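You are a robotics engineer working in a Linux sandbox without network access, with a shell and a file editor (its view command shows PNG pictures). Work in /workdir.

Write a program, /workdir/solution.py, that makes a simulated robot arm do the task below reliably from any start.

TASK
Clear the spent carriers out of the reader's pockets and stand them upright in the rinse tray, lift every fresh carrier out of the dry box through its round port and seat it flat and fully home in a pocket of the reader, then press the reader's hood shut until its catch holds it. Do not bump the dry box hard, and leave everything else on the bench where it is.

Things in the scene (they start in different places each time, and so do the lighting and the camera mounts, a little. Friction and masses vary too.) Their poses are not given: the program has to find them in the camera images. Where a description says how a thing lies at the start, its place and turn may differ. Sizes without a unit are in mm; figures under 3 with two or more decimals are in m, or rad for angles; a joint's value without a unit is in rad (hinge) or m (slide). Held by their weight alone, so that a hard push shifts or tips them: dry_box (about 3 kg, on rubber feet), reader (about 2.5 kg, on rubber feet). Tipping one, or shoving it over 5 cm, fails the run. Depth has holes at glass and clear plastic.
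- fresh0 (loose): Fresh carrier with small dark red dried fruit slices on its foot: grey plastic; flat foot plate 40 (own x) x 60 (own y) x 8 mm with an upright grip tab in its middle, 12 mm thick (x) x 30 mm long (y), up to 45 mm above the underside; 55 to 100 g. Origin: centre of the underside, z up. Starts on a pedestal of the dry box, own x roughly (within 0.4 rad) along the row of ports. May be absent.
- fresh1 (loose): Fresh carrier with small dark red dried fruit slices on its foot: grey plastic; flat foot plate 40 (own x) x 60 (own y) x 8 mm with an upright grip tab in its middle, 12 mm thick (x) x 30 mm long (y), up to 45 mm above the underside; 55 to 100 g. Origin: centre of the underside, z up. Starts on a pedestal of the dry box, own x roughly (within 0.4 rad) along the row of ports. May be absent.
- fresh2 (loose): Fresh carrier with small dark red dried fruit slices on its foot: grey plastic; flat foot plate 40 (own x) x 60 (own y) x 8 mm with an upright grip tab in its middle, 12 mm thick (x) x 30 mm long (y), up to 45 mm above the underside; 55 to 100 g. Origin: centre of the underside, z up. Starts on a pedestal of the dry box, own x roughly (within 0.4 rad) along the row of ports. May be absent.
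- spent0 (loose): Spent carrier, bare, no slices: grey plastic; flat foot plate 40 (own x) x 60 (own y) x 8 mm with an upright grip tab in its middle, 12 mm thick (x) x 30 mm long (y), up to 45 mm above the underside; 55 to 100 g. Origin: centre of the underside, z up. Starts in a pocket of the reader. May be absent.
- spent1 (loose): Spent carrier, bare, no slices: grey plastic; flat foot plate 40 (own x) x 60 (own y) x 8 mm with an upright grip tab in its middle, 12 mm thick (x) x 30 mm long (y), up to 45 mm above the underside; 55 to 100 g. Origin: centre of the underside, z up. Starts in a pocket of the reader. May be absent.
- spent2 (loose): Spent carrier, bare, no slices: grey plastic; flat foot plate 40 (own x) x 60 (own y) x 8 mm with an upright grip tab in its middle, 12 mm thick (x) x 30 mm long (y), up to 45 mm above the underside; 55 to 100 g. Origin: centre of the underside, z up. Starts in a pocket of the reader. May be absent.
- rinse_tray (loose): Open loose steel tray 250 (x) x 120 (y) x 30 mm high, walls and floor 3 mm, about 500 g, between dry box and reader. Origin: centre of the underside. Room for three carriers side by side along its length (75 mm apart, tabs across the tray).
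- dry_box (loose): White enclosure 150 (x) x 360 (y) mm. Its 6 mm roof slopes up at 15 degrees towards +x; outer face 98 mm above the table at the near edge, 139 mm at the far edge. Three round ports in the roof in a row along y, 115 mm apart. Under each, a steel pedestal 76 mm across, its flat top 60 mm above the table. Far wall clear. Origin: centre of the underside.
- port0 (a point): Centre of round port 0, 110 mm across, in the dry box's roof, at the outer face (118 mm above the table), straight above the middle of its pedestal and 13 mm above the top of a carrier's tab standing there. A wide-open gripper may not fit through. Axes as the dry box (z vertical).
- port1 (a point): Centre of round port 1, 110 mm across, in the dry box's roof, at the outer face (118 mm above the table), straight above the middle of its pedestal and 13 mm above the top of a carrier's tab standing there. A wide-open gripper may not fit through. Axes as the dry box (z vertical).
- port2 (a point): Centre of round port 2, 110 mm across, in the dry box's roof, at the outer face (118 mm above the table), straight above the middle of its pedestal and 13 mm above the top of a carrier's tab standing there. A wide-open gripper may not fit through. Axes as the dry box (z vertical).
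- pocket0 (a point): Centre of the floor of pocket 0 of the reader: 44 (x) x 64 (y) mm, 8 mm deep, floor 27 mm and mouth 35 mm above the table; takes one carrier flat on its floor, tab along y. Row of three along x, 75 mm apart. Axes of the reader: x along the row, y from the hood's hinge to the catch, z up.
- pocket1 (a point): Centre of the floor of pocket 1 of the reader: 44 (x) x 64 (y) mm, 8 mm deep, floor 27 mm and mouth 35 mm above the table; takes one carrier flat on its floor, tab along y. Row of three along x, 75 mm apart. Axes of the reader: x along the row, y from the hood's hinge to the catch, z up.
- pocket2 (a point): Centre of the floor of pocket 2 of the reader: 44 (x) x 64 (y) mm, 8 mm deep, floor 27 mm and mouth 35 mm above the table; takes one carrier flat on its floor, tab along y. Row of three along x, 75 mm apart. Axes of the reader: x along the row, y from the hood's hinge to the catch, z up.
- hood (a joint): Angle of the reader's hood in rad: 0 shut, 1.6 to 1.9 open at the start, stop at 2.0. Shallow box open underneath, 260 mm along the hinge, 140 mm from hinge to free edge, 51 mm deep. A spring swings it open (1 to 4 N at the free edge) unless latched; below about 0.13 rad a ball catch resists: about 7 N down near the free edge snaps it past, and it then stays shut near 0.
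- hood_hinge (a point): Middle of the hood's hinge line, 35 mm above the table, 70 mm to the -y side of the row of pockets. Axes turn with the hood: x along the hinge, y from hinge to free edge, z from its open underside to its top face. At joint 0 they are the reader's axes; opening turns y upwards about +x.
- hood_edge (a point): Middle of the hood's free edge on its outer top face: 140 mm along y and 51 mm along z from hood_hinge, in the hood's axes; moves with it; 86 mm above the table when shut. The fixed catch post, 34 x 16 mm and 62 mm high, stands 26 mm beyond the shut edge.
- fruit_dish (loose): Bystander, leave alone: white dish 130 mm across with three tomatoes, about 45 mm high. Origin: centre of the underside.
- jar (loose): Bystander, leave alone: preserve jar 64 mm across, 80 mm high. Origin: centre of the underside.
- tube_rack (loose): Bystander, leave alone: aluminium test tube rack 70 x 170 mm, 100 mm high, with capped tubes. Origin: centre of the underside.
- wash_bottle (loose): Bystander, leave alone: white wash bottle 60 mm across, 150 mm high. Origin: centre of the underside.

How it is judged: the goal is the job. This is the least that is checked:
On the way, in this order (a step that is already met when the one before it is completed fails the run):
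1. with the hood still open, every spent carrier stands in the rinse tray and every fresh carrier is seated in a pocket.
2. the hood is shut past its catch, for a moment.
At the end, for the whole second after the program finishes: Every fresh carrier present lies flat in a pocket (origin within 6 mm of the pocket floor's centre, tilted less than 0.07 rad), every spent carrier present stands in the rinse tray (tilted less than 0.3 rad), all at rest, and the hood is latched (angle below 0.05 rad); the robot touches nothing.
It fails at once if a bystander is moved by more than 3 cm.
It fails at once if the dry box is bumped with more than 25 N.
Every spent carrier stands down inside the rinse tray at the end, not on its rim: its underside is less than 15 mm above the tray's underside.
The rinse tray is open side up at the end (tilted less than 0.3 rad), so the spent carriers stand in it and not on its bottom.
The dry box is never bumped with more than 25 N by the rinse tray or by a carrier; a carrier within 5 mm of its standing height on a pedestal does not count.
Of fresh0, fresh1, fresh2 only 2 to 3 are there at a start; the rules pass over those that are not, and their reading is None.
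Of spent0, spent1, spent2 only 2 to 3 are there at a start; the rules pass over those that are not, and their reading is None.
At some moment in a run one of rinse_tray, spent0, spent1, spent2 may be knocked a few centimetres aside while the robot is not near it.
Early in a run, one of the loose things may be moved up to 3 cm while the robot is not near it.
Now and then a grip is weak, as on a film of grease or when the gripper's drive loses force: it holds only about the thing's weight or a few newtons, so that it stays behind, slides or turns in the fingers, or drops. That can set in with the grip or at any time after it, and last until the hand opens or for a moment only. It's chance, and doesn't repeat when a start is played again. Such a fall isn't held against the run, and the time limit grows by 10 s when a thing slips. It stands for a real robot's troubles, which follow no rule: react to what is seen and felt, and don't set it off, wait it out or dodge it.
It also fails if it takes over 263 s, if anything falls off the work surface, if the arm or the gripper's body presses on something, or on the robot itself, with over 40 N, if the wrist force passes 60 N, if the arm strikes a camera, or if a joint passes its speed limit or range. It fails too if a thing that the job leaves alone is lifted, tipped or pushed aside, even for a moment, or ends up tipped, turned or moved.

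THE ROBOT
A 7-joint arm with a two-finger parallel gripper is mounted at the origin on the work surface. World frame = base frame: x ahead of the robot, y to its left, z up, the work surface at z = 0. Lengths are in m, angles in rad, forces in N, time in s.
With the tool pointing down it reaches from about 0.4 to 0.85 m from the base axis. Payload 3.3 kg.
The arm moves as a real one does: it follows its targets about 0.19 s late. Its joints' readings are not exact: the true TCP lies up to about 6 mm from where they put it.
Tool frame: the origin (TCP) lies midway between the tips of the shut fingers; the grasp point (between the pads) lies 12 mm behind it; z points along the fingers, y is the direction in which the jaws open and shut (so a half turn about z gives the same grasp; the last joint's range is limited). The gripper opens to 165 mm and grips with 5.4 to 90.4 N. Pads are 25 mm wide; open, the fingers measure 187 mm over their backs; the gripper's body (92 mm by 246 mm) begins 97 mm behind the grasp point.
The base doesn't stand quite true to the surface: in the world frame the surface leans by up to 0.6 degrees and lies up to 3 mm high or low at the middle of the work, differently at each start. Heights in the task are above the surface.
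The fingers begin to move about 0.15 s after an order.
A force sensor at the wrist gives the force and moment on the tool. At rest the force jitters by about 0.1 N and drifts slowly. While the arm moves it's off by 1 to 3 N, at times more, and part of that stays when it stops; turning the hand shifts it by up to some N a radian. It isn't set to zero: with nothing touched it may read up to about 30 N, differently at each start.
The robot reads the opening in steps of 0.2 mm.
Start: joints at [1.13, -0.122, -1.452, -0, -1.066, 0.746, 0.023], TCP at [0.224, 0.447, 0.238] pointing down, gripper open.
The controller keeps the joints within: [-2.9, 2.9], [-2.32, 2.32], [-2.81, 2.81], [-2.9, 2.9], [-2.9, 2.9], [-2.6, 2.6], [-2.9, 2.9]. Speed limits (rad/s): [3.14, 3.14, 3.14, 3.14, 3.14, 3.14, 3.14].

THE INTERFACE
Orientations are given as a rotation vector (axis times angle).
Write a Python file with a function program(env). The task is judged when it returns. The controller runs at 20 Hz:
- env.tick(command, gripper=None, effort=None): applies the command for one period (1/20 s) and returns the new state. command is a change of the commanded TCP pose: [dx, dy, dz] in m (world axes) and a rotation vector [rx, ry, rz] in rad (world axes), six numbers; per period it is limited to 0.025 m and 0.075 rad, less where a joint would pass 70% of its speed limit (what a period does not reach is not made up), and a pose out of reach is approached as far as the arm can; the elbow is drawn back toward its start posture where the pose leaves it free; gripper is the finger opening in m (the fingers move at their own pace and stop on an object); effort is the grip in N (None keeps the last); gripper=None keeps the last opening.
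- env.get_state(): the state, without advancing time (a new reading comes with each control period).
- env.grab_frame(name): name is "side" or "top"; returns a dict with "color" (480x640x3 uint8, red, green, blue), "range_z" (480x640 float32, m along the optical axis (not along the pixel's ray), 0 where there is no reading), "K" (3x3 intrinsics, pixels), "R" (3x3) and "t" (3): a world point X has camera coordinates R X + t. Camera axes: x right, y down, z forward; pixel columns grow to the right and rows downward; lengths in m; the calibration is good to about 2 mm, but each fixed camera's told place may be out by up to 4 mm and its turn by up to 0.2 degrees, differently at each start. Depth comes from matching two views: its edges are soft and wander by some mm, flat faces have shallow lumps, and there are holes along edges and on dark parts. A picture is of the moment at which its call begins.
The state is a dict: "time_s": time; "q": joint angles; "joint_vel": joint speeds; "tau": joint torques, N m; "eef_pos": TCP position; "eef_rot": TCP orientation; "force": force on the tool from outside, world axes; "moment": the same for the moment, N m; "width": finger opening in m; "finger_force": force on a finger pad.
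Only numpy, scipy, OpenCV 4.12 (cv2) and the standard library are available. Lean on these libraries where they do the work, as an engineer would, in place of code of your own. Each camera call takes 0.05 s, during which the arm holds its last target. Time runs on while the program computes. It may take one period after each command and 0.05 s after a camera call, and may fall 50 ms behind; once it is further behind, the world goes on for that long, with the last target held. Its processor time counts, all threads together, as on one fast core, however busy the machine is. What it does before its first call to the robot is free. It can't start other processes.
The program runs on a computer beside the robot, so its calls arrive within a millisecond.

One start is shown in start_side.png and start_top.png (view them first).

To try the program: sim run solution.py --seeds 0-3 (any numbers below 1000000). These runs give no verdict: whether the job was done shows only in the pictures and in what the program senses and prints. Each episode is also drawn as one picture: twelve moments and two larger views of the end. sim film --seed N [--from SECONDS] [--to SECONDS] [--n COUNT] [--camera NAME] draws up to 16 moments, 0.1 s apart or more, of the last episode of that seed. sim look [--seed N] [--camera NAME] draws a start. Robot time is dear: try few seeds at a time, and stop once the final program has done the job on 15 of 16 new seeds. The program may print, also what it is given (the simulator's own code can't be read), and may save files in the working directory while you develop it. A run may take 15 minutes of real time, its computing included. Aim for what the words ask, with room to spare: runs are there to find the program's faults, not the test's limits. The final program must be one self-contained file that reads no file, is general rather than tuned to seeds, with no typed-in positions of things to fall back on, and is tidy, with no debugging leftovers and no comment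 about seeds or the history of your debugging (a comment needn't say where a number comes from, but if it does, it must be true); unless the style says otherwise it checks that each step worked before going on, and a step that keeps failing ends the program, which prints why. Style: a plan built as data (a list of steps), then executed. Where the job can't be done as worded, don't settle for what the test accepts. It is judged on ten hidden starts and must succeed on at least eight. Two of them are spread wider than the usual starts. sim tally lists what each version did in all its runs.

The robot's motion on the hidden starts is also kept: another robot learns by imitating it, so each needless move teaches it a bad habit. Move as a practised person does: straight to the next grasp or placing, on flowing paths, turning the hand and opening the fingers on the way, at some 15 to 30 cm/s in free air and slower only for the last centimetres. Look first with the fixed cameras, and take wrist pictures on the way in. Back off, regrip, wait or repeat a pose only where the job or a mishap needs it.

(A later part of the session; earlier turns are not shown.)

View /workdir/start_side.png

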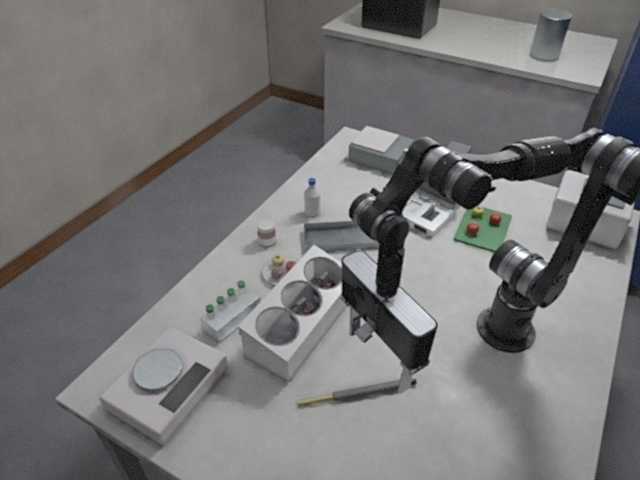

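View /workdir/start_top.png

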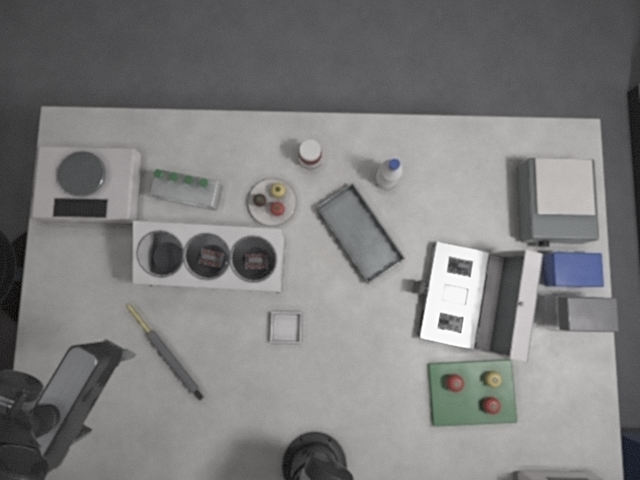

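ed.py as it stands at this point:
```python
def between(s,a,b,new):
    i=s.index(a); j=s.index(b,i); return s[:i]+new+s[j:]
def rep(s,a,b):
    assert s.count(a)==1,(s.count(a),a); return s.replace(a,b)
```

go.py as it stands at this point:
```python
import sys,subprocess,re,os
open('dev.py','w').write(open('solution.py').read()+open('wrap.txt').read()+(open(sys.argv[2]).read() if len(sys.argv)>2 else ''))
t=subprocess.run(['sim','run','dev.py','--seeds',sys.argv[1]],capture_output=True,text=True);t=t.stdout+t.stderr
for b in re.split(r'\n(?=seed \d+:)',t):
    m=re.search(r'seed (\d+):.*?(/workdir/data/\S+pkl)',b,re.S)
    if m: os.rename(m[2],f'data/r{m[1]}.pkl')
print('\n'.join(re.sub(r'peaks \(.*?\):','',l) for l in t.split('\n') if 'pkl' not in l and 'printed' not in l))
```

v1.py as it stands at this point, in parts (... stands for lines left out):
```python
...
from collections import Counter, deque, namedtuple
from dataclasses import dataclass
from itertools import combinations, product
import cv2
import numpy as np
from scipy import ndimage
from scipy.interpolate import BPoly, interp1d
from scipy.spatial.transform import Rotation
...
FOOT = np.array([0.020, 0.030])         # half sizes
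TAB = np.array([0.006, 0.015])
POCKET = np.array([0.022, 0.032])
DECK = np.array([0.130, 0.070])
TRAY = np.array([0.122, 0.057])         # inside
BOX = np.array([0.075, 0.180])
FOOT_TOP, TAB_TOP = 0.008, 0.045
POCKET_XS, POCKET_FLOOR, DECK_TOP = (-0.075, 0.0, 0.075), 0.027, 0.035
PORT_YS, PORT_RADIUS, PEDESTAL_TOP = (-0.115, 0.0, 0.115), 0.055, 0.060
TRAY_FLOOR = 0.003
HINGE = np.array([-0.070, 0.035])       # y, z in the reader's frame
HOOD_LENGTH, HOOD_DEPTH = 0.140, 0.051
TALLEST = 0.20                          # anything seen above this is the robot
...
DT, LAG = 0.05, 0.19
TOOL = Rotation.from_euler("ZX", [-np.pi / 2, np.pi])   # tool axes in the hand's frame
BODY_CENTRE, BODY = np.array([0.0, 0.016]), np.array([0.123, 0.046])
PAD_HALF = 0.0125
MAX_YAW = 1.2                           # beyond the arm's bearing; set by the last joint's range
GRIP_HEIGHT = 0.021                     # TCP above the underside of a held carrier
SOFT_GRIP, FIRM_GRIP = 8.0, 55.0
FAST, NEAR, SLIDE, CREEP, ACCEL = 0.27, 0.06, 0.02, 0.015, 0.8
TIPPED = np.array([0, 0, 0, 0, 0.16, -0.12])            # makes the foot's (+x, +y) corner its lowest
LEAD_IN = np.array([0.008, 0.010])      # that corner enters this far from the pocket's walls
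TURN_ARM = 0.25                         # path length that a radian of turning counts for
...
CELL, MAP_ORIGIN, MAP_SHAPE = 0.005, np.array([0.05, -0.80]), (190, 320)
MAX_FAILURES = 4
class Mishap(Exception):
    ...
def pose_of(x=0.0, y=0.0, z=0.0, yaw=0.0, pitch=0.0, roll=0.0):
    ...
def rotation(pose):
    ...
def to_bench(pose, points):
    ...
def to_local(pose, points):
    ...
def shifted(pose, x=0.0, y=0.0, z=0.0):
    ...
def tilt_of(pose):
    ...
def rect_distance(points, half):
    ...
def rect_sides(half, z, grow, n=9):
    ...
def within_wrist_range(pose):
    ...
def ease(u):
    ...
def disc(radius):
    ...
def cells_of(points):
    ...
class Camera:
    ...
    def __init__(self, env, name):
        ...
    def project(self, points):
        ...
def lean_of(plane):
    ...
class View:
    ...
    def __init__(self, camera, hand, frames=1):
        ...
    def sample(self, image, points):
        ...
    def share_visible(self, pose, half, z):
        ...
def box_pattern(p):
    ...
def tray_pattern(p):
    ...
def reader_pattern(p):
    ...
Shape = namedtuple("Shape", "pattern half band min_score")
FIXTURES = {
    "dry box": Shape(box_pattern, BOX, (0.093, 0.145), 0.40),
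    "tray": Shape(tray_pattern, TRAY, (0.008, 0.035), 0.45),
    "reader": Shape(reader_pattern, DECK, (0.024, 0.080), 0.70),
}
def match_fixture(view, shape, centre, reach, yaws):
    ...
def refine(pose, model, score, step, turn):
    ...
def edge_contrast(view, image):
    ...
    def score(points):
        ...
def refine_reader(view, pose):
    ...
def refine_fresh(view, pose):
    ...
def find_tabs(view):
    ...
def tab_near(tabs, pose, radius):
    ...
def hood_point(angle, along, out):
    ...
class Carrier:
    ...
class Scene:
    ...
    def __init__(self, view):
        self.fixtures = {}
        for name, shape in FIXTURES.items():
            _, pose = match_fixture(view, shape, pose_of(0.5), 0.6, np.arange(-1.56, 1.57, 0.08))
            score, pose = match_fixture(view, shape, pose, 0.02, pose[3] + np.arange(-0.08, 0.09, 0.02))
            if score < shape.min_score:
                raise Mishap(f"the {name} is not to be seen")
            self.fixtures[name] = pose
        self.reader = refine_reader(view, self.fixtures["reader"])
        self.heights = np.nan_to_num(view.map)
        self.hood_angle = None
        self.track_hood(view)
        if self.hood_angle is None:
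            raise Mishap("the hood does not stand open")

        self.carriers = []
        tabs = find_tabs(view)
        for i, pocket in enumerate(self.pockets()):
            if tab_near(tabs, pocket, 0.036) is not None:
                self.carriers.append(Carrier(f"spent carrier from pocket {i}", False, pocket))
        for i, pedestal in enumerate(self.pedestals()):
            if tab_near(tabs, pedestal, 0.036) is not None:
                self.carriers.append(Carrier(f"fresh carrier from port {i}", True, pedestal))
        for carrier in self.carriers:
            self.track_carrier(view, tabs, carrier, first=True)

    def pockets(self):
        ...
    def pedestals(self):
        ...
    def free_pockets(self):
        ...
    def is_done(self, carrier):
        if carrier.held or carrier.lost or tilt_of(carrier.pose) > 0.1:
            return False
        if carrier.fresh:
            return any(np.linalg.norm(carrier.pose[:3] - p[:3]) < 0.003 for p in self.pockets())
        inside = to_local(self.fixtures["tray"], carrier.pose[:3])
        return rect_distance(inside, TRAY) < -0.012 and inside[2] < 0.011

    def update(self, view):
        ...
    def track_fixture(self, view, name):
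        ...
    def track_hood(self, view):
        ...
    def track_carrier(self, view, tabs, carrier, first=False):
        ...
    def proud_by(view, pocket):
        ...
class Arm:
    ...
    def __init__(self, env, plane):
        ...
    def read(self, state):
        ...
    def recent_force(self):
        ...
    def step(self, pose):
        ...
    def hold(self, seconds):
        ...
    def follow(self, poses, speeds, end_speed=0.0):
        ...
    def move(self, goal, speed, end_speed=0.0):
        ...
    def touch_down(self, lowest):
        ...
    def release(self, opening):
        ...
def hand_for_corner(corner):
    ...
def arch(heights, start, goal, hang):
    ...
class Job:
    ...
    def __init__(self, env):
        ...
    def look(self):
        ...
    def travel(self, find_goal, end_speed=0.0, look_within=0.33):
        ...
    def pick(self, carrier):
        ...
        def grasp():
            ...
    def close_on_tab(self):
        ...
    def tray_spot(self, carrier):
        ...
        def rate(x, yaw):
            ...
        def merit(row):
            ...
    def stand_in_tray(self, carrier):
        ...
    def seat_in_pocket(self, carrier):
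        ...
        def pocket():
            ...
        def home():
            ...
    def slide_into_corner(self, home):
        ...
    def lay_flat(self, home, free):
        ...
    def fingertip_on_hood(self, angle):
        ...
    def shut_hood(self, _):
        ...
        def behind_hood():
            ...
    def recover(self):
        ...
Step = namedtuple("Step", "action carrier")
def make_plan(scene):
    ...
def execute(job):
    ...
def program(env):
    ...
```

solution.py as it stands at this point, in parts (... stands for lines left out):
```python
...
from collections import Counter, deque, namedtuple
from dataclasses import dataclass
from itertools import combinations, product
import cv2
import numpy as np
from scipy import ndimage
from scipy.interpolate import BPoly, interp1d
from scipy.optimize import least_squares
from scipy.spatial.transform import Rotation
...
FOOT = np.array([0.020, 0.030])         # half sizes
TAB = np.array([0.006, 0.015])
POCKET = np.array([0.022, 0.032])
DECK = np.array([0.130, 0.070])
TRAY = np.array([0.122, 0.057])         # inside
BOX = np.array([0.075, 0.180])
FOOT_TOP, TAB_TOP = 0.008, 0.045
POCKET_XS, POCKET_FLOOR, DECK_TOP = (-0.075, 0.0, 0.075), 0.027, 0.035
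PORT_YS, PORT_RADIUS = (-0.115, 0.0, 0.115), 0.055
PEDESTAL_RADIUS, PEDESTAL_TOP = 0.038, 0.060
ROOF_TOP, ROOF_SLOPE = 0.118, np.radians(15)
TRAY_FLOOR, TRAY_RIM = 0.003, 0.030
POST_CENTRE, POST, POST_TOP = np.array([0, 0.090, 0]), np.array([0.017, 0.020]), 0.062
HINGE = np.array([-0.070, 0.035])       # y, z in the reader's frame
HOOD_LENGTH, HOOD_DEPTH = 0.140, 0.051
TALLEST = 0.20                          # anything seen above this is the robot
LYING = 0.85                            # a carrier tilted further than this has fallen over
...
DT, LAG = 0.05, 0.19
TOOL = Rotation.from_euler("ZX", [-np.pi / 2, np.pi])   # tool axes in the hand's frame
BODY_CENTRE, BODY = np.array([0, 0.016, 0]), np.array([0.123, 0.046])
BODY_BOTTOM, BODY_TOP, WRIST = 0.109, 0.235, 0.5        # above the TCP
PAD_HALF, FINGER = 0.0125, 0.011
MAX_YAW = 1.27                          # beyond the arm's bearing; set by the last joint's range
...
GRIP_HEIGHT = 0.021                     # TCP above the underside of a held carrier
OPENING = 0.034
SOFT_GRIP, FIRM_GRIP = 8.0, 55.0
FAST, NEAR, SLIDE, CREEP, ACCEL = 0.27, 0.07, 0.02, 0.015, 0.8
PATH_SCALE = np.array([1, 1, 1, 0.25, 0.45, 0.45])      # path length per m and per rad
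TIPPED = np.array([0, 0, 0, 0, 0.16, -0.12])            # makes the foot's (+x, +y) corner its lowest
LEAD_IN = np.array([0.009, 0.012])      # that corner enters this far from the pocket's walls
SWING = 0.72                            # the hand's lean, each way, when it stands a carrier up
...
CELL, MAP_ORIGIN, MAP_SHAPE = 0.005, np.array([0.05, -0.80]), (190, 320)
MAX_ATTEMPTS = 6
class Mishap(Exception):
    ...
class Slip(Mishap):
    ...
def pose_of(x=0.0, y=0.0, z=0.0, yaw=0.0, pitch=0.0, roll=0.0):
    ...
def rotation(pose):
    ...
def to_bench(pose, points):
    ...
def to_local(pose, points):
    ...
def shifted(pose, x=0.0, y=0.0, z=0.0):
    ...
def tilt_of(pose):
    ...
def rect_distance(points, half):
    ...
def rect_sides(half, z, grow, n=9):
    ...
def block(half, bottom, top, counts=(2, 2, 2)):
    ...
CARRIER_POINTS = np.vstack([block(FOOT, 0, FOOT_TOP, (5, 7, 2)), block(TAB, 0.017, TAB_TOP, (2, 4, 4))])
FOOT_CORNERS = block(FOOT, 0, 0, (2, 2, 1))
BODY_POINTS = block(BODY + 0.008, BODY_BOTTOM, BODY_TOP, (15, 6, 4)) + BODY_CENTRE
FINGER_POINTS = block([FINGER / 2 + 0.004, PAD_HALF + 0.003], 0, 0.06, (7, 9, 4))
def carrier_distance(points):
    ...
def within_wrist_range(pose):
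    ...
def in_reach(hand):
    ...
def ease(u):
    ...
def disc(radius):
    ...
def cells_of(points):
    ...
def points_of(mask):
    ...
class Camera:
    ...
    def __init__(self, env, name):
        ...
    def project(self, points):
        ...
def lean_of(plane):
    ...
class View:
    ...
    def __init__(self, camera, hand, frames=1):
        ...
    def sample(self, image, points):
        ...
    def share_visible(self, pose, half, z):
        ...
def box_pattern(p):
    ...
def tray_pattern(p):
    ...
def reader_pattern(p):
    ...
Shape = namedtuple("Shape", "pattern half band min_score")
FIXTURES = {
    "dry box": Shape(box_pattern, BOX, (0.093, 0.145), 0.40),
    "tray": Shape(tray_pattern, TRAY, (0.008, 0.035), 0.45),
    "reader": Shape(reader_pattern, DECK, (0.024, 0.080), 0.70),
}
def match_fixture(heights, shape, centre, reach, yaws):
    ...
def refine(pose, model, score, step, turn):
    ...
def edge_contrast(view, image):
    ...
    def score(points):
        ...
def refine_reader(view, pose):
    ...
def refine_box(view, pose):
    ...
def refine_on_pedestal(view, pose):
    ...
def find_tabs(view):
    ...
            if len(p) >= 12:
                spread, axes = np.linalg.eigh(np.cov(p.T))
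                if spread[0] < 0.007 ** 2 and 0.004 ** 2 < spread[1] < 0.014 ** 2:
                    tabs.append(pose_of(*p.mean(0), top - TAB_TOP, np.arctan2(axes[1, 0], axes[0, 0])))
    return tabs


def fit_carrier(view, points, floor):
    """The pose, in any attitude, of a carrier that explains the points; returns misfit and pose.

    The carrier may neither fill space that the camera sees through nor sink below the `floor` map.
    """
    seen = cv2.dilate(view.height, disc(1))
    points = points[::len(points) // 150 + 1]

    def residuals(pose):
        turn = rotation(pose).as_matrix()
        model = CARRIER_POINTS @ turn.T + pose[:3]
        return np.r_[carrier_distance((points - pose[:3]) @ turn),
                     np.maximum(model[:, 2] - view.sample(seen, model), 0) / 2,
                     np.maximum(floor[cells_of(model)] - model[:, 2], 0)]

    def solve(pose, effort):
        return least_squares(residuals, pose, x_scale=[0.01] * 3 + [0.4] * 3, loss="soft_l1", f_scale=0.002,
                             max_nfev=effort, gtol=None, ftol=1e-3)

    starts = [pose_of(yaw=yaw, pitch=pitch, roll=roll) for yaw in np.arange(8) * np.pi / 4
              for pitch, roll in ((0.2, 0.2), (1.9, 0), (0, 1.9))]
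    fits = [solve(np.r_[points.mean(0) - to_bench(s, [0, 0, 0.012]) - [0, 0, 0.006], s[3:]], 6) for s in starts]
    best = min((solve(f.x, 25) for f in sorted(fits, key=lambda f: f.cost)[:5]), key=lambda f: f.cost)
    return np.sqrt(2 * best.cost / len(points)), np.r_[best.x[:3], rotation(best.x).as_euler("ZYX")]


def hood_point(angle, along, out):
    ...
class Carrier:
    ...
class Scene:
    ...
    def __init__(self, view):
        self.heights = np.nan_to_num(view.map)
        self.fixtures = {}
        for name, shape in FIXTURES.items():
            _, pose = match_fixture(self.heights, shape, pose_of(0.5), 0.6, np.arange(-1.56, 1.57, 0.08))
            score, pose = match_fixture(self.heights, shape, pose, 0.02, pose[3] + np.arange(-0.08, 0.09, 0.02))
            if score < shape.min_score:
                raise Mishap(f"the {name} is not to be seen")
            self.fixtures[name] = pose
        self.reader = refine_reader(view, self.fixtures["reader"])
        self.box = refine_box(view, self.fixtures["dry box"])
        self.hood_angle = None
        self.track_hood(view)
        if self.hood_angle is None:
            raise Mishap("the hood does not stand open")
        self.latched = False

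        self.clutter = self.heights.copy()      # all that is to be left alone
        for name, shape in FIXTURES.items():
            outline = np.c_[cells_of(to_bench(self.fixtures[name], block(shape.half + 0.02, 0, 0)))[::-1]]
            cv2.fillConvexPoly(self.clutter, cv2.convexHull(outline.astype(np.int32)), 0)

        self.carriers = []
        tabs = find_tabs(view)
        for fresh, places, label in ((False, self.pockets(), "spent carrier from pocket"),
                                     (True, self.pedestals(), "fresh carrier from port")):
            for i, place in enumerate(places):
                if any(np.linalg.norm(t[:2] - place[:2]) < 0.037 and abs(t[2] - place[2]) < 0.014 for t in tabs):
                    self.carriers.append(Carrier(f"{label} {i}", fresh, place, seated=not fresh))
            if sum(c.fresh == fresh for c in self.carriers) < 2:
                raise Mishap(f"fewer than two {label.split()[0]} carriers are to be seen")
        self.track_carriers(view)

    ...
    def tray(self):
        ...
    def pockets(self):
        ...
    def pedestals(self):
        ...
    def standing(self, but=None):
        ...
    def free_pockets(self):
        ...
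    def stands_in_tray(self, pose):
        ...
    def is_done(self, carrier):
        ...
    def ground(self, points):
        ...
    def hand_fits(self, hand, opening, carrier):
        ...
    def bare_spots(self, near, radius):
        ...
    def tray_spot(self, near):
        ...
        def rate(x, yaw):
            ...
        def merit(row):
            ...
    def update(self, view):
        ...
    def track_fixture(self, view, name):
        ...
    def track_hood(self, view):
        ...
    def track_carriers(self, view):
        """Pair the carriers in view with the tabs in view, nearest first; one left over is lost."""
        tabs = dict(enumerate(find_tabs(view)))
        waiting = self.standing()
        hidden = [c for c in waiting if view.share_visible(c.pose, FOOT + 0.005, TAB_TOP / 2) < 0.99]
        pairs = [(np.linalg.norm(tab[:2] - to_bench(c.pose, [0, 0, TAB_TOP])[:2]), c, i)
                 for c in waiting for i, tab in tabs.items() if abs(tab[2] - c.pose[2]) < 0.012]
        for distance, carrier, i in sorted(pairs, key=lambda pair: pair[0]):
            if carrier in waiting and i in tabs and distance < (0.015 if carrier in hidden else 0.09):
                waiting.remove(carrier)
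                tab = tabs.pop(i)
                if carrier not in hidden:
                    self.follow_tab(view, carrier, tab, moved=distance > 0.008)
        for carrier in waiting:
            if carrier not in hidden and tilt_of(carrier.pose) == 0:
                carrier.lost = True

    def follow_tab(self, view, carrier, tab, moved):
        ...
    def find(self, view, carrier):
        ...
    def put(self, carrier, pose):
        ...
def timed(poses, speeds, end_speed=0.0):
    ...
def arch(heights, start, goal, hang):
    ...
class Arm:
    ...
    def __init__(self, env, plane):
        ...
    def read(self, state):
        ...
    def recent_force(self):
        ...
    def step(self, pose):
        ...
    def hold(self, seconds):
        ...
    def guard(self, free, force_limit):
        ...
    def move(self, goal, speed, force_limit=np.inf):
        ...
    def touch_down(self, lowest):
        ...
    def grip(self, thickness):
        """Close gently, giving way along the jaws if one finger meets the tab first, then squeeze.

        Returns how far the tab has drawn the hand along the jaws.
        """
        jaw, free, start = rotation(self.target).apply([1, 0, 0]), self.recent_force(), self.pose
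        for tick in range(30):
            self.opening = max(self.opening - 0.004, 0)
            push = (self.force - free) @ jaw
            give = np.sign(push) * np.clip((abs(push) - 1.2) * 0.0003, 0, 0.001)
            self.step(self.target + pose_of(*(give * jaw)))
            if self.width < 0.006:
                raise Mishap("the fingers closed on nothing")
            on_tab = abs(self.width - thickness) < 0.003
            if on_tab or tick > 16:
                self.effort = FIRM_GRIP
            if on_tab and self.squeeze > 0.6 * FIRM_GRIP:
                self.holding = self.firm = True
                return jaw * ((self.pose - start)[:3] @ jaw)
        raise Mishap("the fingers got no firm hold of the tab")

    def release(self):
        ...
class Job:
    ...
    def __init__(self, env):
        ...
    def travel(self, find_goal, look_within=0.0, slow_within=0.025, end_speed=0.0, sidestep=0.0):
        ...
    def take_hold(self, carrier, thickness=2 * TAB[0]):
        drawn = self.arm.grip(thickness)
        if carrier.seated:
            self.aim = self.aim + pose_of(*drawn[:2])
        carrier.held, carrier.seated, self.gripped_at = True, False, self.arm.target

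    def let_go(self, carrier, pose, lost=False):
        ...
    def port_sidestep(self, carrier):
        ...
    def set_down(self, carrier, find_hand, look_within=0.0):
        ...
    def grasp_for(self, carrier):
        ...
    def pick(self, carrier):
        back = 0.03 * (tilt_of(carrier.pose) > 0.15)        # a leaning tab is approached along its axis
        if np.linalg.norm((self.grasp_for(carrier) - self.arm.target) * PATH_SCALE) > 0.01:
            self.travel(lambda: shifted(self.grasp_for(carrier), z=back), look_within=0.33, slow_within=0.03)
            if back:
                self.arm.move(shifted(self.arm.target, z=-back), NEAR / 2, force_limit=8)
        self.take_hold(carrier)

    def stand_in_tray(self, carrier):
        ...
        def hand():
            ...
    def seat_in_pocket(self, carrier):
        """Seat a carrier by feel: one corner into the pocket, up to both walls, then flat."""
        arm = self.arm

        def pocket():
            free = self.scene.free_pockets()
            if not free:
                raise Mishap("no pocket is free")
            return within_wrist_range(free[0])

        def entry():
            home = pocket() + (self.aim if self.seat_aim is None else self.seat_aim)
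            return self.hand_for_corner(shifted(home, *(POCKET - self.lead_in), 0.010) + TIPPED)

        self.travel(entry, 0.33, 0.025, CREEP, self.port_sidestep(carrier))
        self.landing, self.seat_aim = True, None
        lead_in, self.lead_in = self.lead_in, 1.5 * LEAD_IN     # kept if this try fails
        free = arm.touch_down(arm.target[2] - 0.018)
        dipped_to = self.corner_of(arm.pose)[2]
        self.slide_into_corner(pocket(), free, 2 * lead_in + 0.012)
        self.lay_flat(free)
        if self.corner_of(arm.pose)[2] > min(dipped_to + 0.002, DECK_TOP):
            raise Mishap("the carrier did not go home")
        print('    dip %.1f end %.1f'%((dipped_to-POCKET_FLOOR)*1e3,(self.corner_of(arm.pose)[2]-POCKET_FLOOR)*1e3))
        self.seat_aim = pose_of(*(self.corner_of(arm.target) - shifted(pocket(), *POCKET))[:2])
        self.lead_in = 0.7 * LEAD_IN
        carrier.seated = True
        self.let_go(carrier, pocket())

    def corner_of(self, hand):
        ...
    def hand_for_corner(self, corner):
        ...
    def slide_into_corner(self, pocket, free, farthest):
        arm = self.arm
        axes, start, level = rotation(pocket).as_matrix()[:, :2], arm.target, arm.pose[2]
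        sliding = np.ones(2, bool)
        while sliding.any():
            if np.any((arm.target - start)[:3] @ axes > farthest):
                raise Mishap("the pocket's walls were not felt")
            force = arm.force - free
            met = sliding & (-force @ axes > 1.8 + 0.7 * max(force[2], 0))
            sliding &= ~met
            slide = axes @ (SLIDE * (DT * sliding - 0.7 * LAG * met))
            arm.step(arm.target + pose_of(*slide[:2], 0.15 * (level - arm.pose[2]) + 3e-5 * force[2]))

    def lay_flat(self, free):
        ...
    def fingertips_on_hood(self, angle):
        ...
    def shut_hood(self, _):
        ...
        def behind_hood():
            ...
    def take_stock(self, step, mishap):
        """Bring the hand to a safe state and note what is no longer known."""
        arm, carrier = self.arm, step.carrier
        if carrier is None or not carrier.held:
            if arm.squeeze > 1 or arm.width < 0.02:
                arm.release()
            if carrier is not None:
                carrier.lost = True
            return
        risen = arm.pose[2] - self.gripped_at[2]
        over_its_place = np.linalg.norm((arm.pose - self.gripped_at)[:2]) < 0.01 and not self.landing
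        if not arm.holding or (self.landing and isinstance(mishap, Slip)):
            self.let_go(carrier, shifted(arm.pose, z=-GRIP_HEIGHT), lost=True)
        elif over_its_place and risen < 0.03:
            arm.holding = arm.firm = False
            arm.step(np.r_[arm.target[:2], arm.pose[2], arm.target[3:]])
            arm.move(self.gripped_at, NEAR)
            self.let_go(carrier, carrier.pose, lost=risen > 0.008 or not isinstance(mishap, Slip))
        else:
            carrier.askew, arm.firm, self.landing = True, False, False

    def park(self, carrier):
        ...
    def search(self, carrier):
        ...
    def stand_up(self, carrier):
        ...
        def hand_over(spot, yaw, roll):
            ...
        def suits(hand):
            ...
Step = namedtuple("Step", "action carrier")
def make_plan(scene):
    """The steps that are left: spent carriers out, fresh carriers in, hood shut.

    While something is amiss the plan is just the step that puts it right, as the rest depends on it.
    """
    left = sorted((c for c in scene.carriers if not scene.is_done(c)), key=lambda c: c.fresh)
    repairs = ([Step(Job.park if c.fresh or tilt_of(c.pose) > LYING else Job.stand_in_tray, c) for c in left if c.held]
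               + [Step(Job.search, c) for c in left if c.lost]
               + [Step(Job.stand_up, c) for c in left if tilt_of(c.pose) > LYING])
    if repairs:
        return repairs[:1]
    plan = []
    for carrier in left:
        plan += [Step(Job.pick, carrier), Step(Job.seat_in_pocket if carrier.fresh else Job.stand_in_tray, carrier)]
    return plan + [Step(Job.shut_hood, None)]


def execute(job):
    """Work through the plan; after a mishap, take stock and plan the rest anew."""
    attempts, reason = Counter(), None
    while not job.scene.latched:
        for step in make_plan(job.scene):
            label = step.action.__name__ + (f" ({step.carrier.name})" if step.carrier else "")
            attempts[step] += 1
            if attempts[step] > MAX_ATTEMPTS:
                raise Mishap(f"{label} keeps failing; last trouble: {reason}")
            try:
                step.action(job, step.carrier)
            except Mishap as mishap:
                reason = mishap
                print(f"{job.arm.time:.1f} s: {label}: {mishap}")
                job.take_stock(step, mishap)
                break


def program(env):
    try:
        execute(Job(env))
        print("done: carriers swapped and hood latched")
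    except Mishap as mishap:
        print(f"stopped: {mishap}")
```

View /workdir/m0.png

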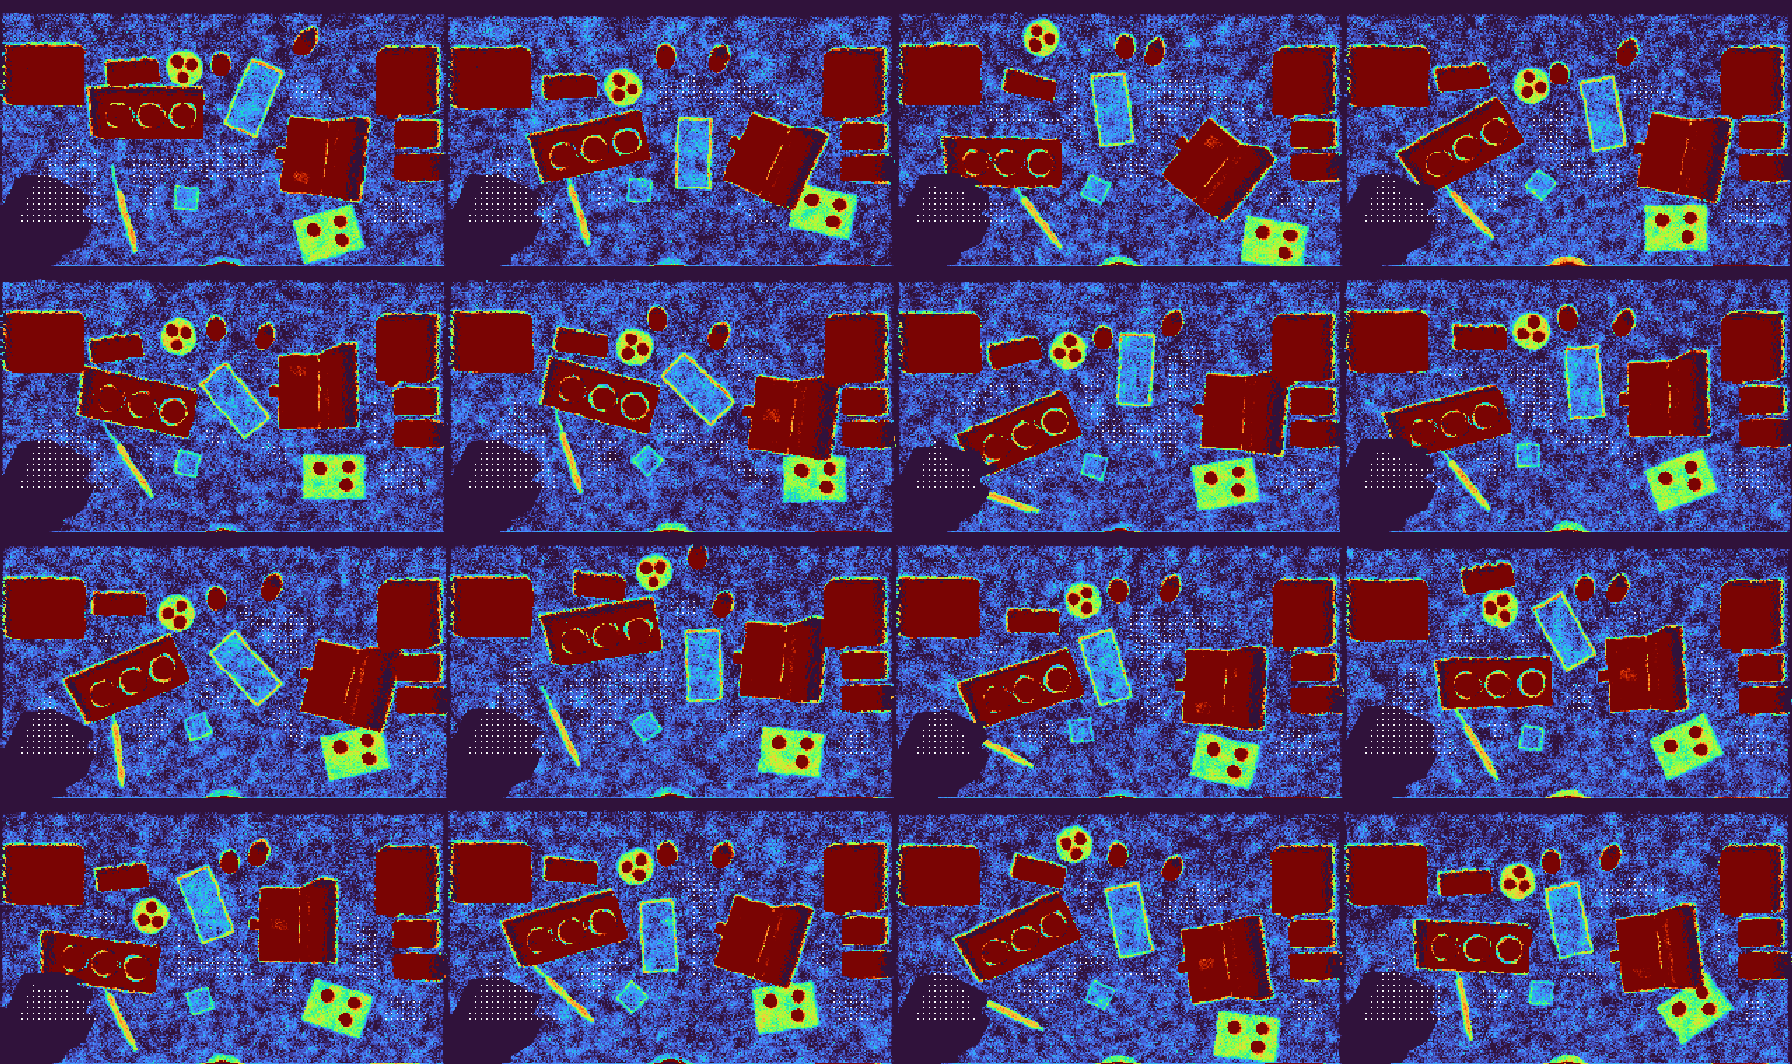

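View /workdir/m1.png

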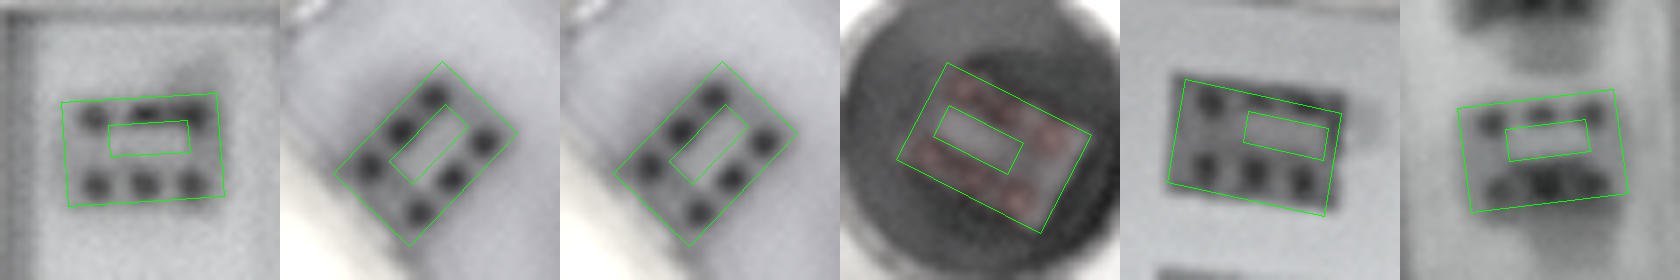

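```bash
cd /workdir; python3 - <<'E'
from ed import *
s=open('solution.py').read()
s=between(s,"        self.carriers = []\n","    @property",'''        tabs = find_tabs(view)
        self.carriers = [Carrier(f"spent carrier from pocket {i}", False, pocket, seated=True)
                         for i, pocket in enumerate(self.pockets()) if any_tab_at(tabs, pocket)]
        self.unseen_ports = set(range(len(PORT_YS)))
        self.track_carriers(view)

''')
s=rep(s,"def fit_carrier(",'''def any_tab_at(tabs, place):
    return any(np.linalg.norm(tab[:2] - place[:2]) < 0.037 and abs(tab[2] - place[2]) < 0.012 for tab in tabs)


def fit_carrier(''')
s=rep(s,'''        waiting = self.standing()
''','''        for i, pedestal in enumerate(self.pedestals()):
            if i in self.unseen_ports and any_tab_at(tabs.values(), pedestal):
                self.carriers.append(Carrier(f"fresh carrier from port {i}", True, pedestal))
                self.unseen_ports.remove(i)
        waiting = self.standing()
''')
s=s.replace("unseen_ports","unclaimed_ports")
s=rep(s,"        self.unclaimed_ports = set(range(len(PORT_YS)))\n","        self.unclaimed_ports = set(range(len(PORT_YS)))     # a carrier hidden so far may yet show up in these\n")
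s=rep(s,'''        carrier.held, carrier.seated, self.gripped_at''','''        if carrier.fresh:
            self.scene.unclaimed_ports.clear()
        carrier.held, carrier.seated, self.gripped_at''')
s=rep(s,'''        for tick in range(30):''','''        for tick in range(22):''')
s=rep(s,'''        raise Mishap("the fingers got no firm hold of the tab")''','''        raise Slip("the grip is weak") if on_tab else Mishap("the fingers did not close on the tab")''')
s=between(s,"            if carrier is not None:\n","    def park",'''            if carrier is not None and not slipped:
                carrier.lost = True
            return
        risen = arm.pose[2] - self.gripped_at[2]
        if not self.landing and risen < 0.04 and np.linalg.norm((arm.pose - self.gripped_at)[:2]) < 0.01:
            holding, arm.holding, arm.firm = arm.holding, False, False
            for _ in range(2):
                arm.step(np.r_[arm.target[:2], arm.pose[2] + 0.015 * (not holding), arm.target[3:]])
            if holding:
                arm.hold(LAG)
                if arm.width > 0.006:
                    arm.move(self.gripped_at, NEAR / 2, force_limit=8)
            self.let_go(carrier, carrier.pose, lost=not slipped)
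        elif not arm.holding or (self.landing and slipped):
            self.let_go(carrier, shifted(arm.pose, z=-GRIP_HEIGHT), lost=True)
        else:
            carrier.askew, arm.firm, self.landing = True, False, False

''')
s=rep(s,"        arm, carrier = self.arm, step.carrier\n","        arm, carrier, slipped = self.arm, step.carrier, isinstance(mishap, Slip)\n")
s=rep(s,'''            if holding:
                arm.hold(LAG)
                if arm.width > 0.006:
                    arm.move(self.gripped_at, NEAR / 2, force_limit=8)
''','''            if holding and risen > 0.002:
                arm.touch_down(self.gripped_at[2])
''')
s=between(s,'''    """Work through the plan;''',"def program",'''    """Work through the plan; plan the rest anew after a mishap or when the bench has changed."""
    plan, attempts, reason = make_plan(job.scene), Counter(), None
    while plan:
        step = plan.pop(0)
        label = step.action.__name__ + (f" ({step.carrier.name})" if step.carrier else "")
        attempts[step] += 1
        if attempts[step] > MAX_ATTEMPTS:
            raise Mishap(f"{label} keeps failing; last trouble: {reason}")
        try:
            step.action(job, step.carrier)
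            if step.action is Job.pick:
                continue                # with a carrier in the hand, its placing comes next in any case
        except Mishap as mishap:
            reason = mishap
            print(f"{job.arm.time:.1f} s: {label}: {mishap}")
            job.take_stock(step, mishap)
        plan = make_plan(job.scene)


''')
s=rep(s,"    left = sorted(","    if scene.latched:\n        return []\n    left = sorted(")
s=rep(s,'''        if np.linalg.norm((self.grasp_for(carrier) - self.arm.target) * PATH_SCALE) > 0.01:
            self.travel(lambda: shifted(self.grasp_for(carrier), z=back), look_within=0.33, slow_within=0.03)
            if back:
                self.arm.move(shifted(self.arm.target, z=-back), NEAR / 2, force_limit=8)
''','''        grasp = self.grasp_for(carrier)
        if np.linalg.norm(np.delete((grasp - arm.target) * PATH_SCALE, 2)) < 0.008:     # still over it, after a slip
            arm.hold(LAG)
            arm.move(grasp, NEAR, force_limit=8)
        else:
            self.travel(lambda: shifted(self.grasp_for(carrier), z=back), look_within=0.33, slow_within=0.03)
            if back:
                arm.move(shifted(arm.target, z=-back), NEAR / 2, force_limit=8)
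''')
s=rep(s,"        back = 0.03 *","        arm = self.arm\n        back = 0.03 *")
open('solution.py','w').write(s)
E
time python3 go.py 3,4,8,9
```

```text
seed 3: ran (50.09 s, 0.19 s of it while the program computed)
   {'wrist_N': 15.22, 'joint_speed': 0.32}
        dip 1.4 end -0.0
      24.5-31.2 seat aim [-1.6 -0.   0. ] seat [-0.3 -1.3  0. ]
        dip -0.0 end -1.0
      35.5-42.3 seat aim [-1.6 -0.   0. ] seat [ 0.2 -4.2  0. ]
        lid 233 0.08613133430480956
    done: carriers swapped and hood latched
seed 4: ran (41.69 s, 0.29 s of it while the program computed)
   {'wrist_N': 14.5, 'joint_speed': 0.38}
    the tray has moved
        dip 2.3 end 1.5
      18.0-23.9 seat aim [ 1.7 -0.   0. ] seat [ 1.6 -4.7  0. ]
        dip 2.3 end 1.7
      27.8-34.0 seat aim [ 1.7 -0.   0. ] seat [ 2.1 -4.1  0. ]
        lid 243 0.08286499977111816
    done: carriers swapped and hood latched
seed 8: ran (56.36 s, 0.26 s of it while the program computed)
   {'wrist_N': 14.02, 'joint_speed': 0.3}
    5.4 s: stand_in_tray (spent carrier from pocket 0): the grip went weak
    9.8 s: stand_in_tray (spent carrier from pocket 0): the grip went weak
        dip 2.9 end 1.4
      30.7-37.2 seat aim [0.9 0.  0. ] seat [ 1.9 -1.3  0. ]
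        dip 2.0 end 1.0
      41.5-48.4 seat aim [0.9 0.  0. ] seat [ 1.1 -1.7  0. ]
        lid 216 0.08403295278549194
    done: carriers swapped and hood latched
seed 9: ran (47.31 s, 0.21 s of it while the program computed)
   {'wrist_N': 13.97, 'joint_speed': 0.29}
        dip 3.3 end 2.5
      23.0-28.8 seat aim [-4.9  0.   0. ] seat [-6.  -6.4  0. ]
        dip 2.9 end 2.1
      33.1-39.7 seat aim [-4.9  0.   0. ] seat [-4.8 -4.6  0. ]
        lid 229 0.08245086669921875
    done: carriers swapped and hood latched
seed 3 drawn, picture: /workdir/pics/film_39_3.png
seed 4 drawn, picture: /workdir/pics/film_39_4.png
seed 8 drawn, picture: /workdir/pics/film_39_8.png
seed 9 drawn, picture: /workdir/pics/film_39_9.png
4 run


real	1m9.904s
user	0m0.045s
sys	0m0.031s
```

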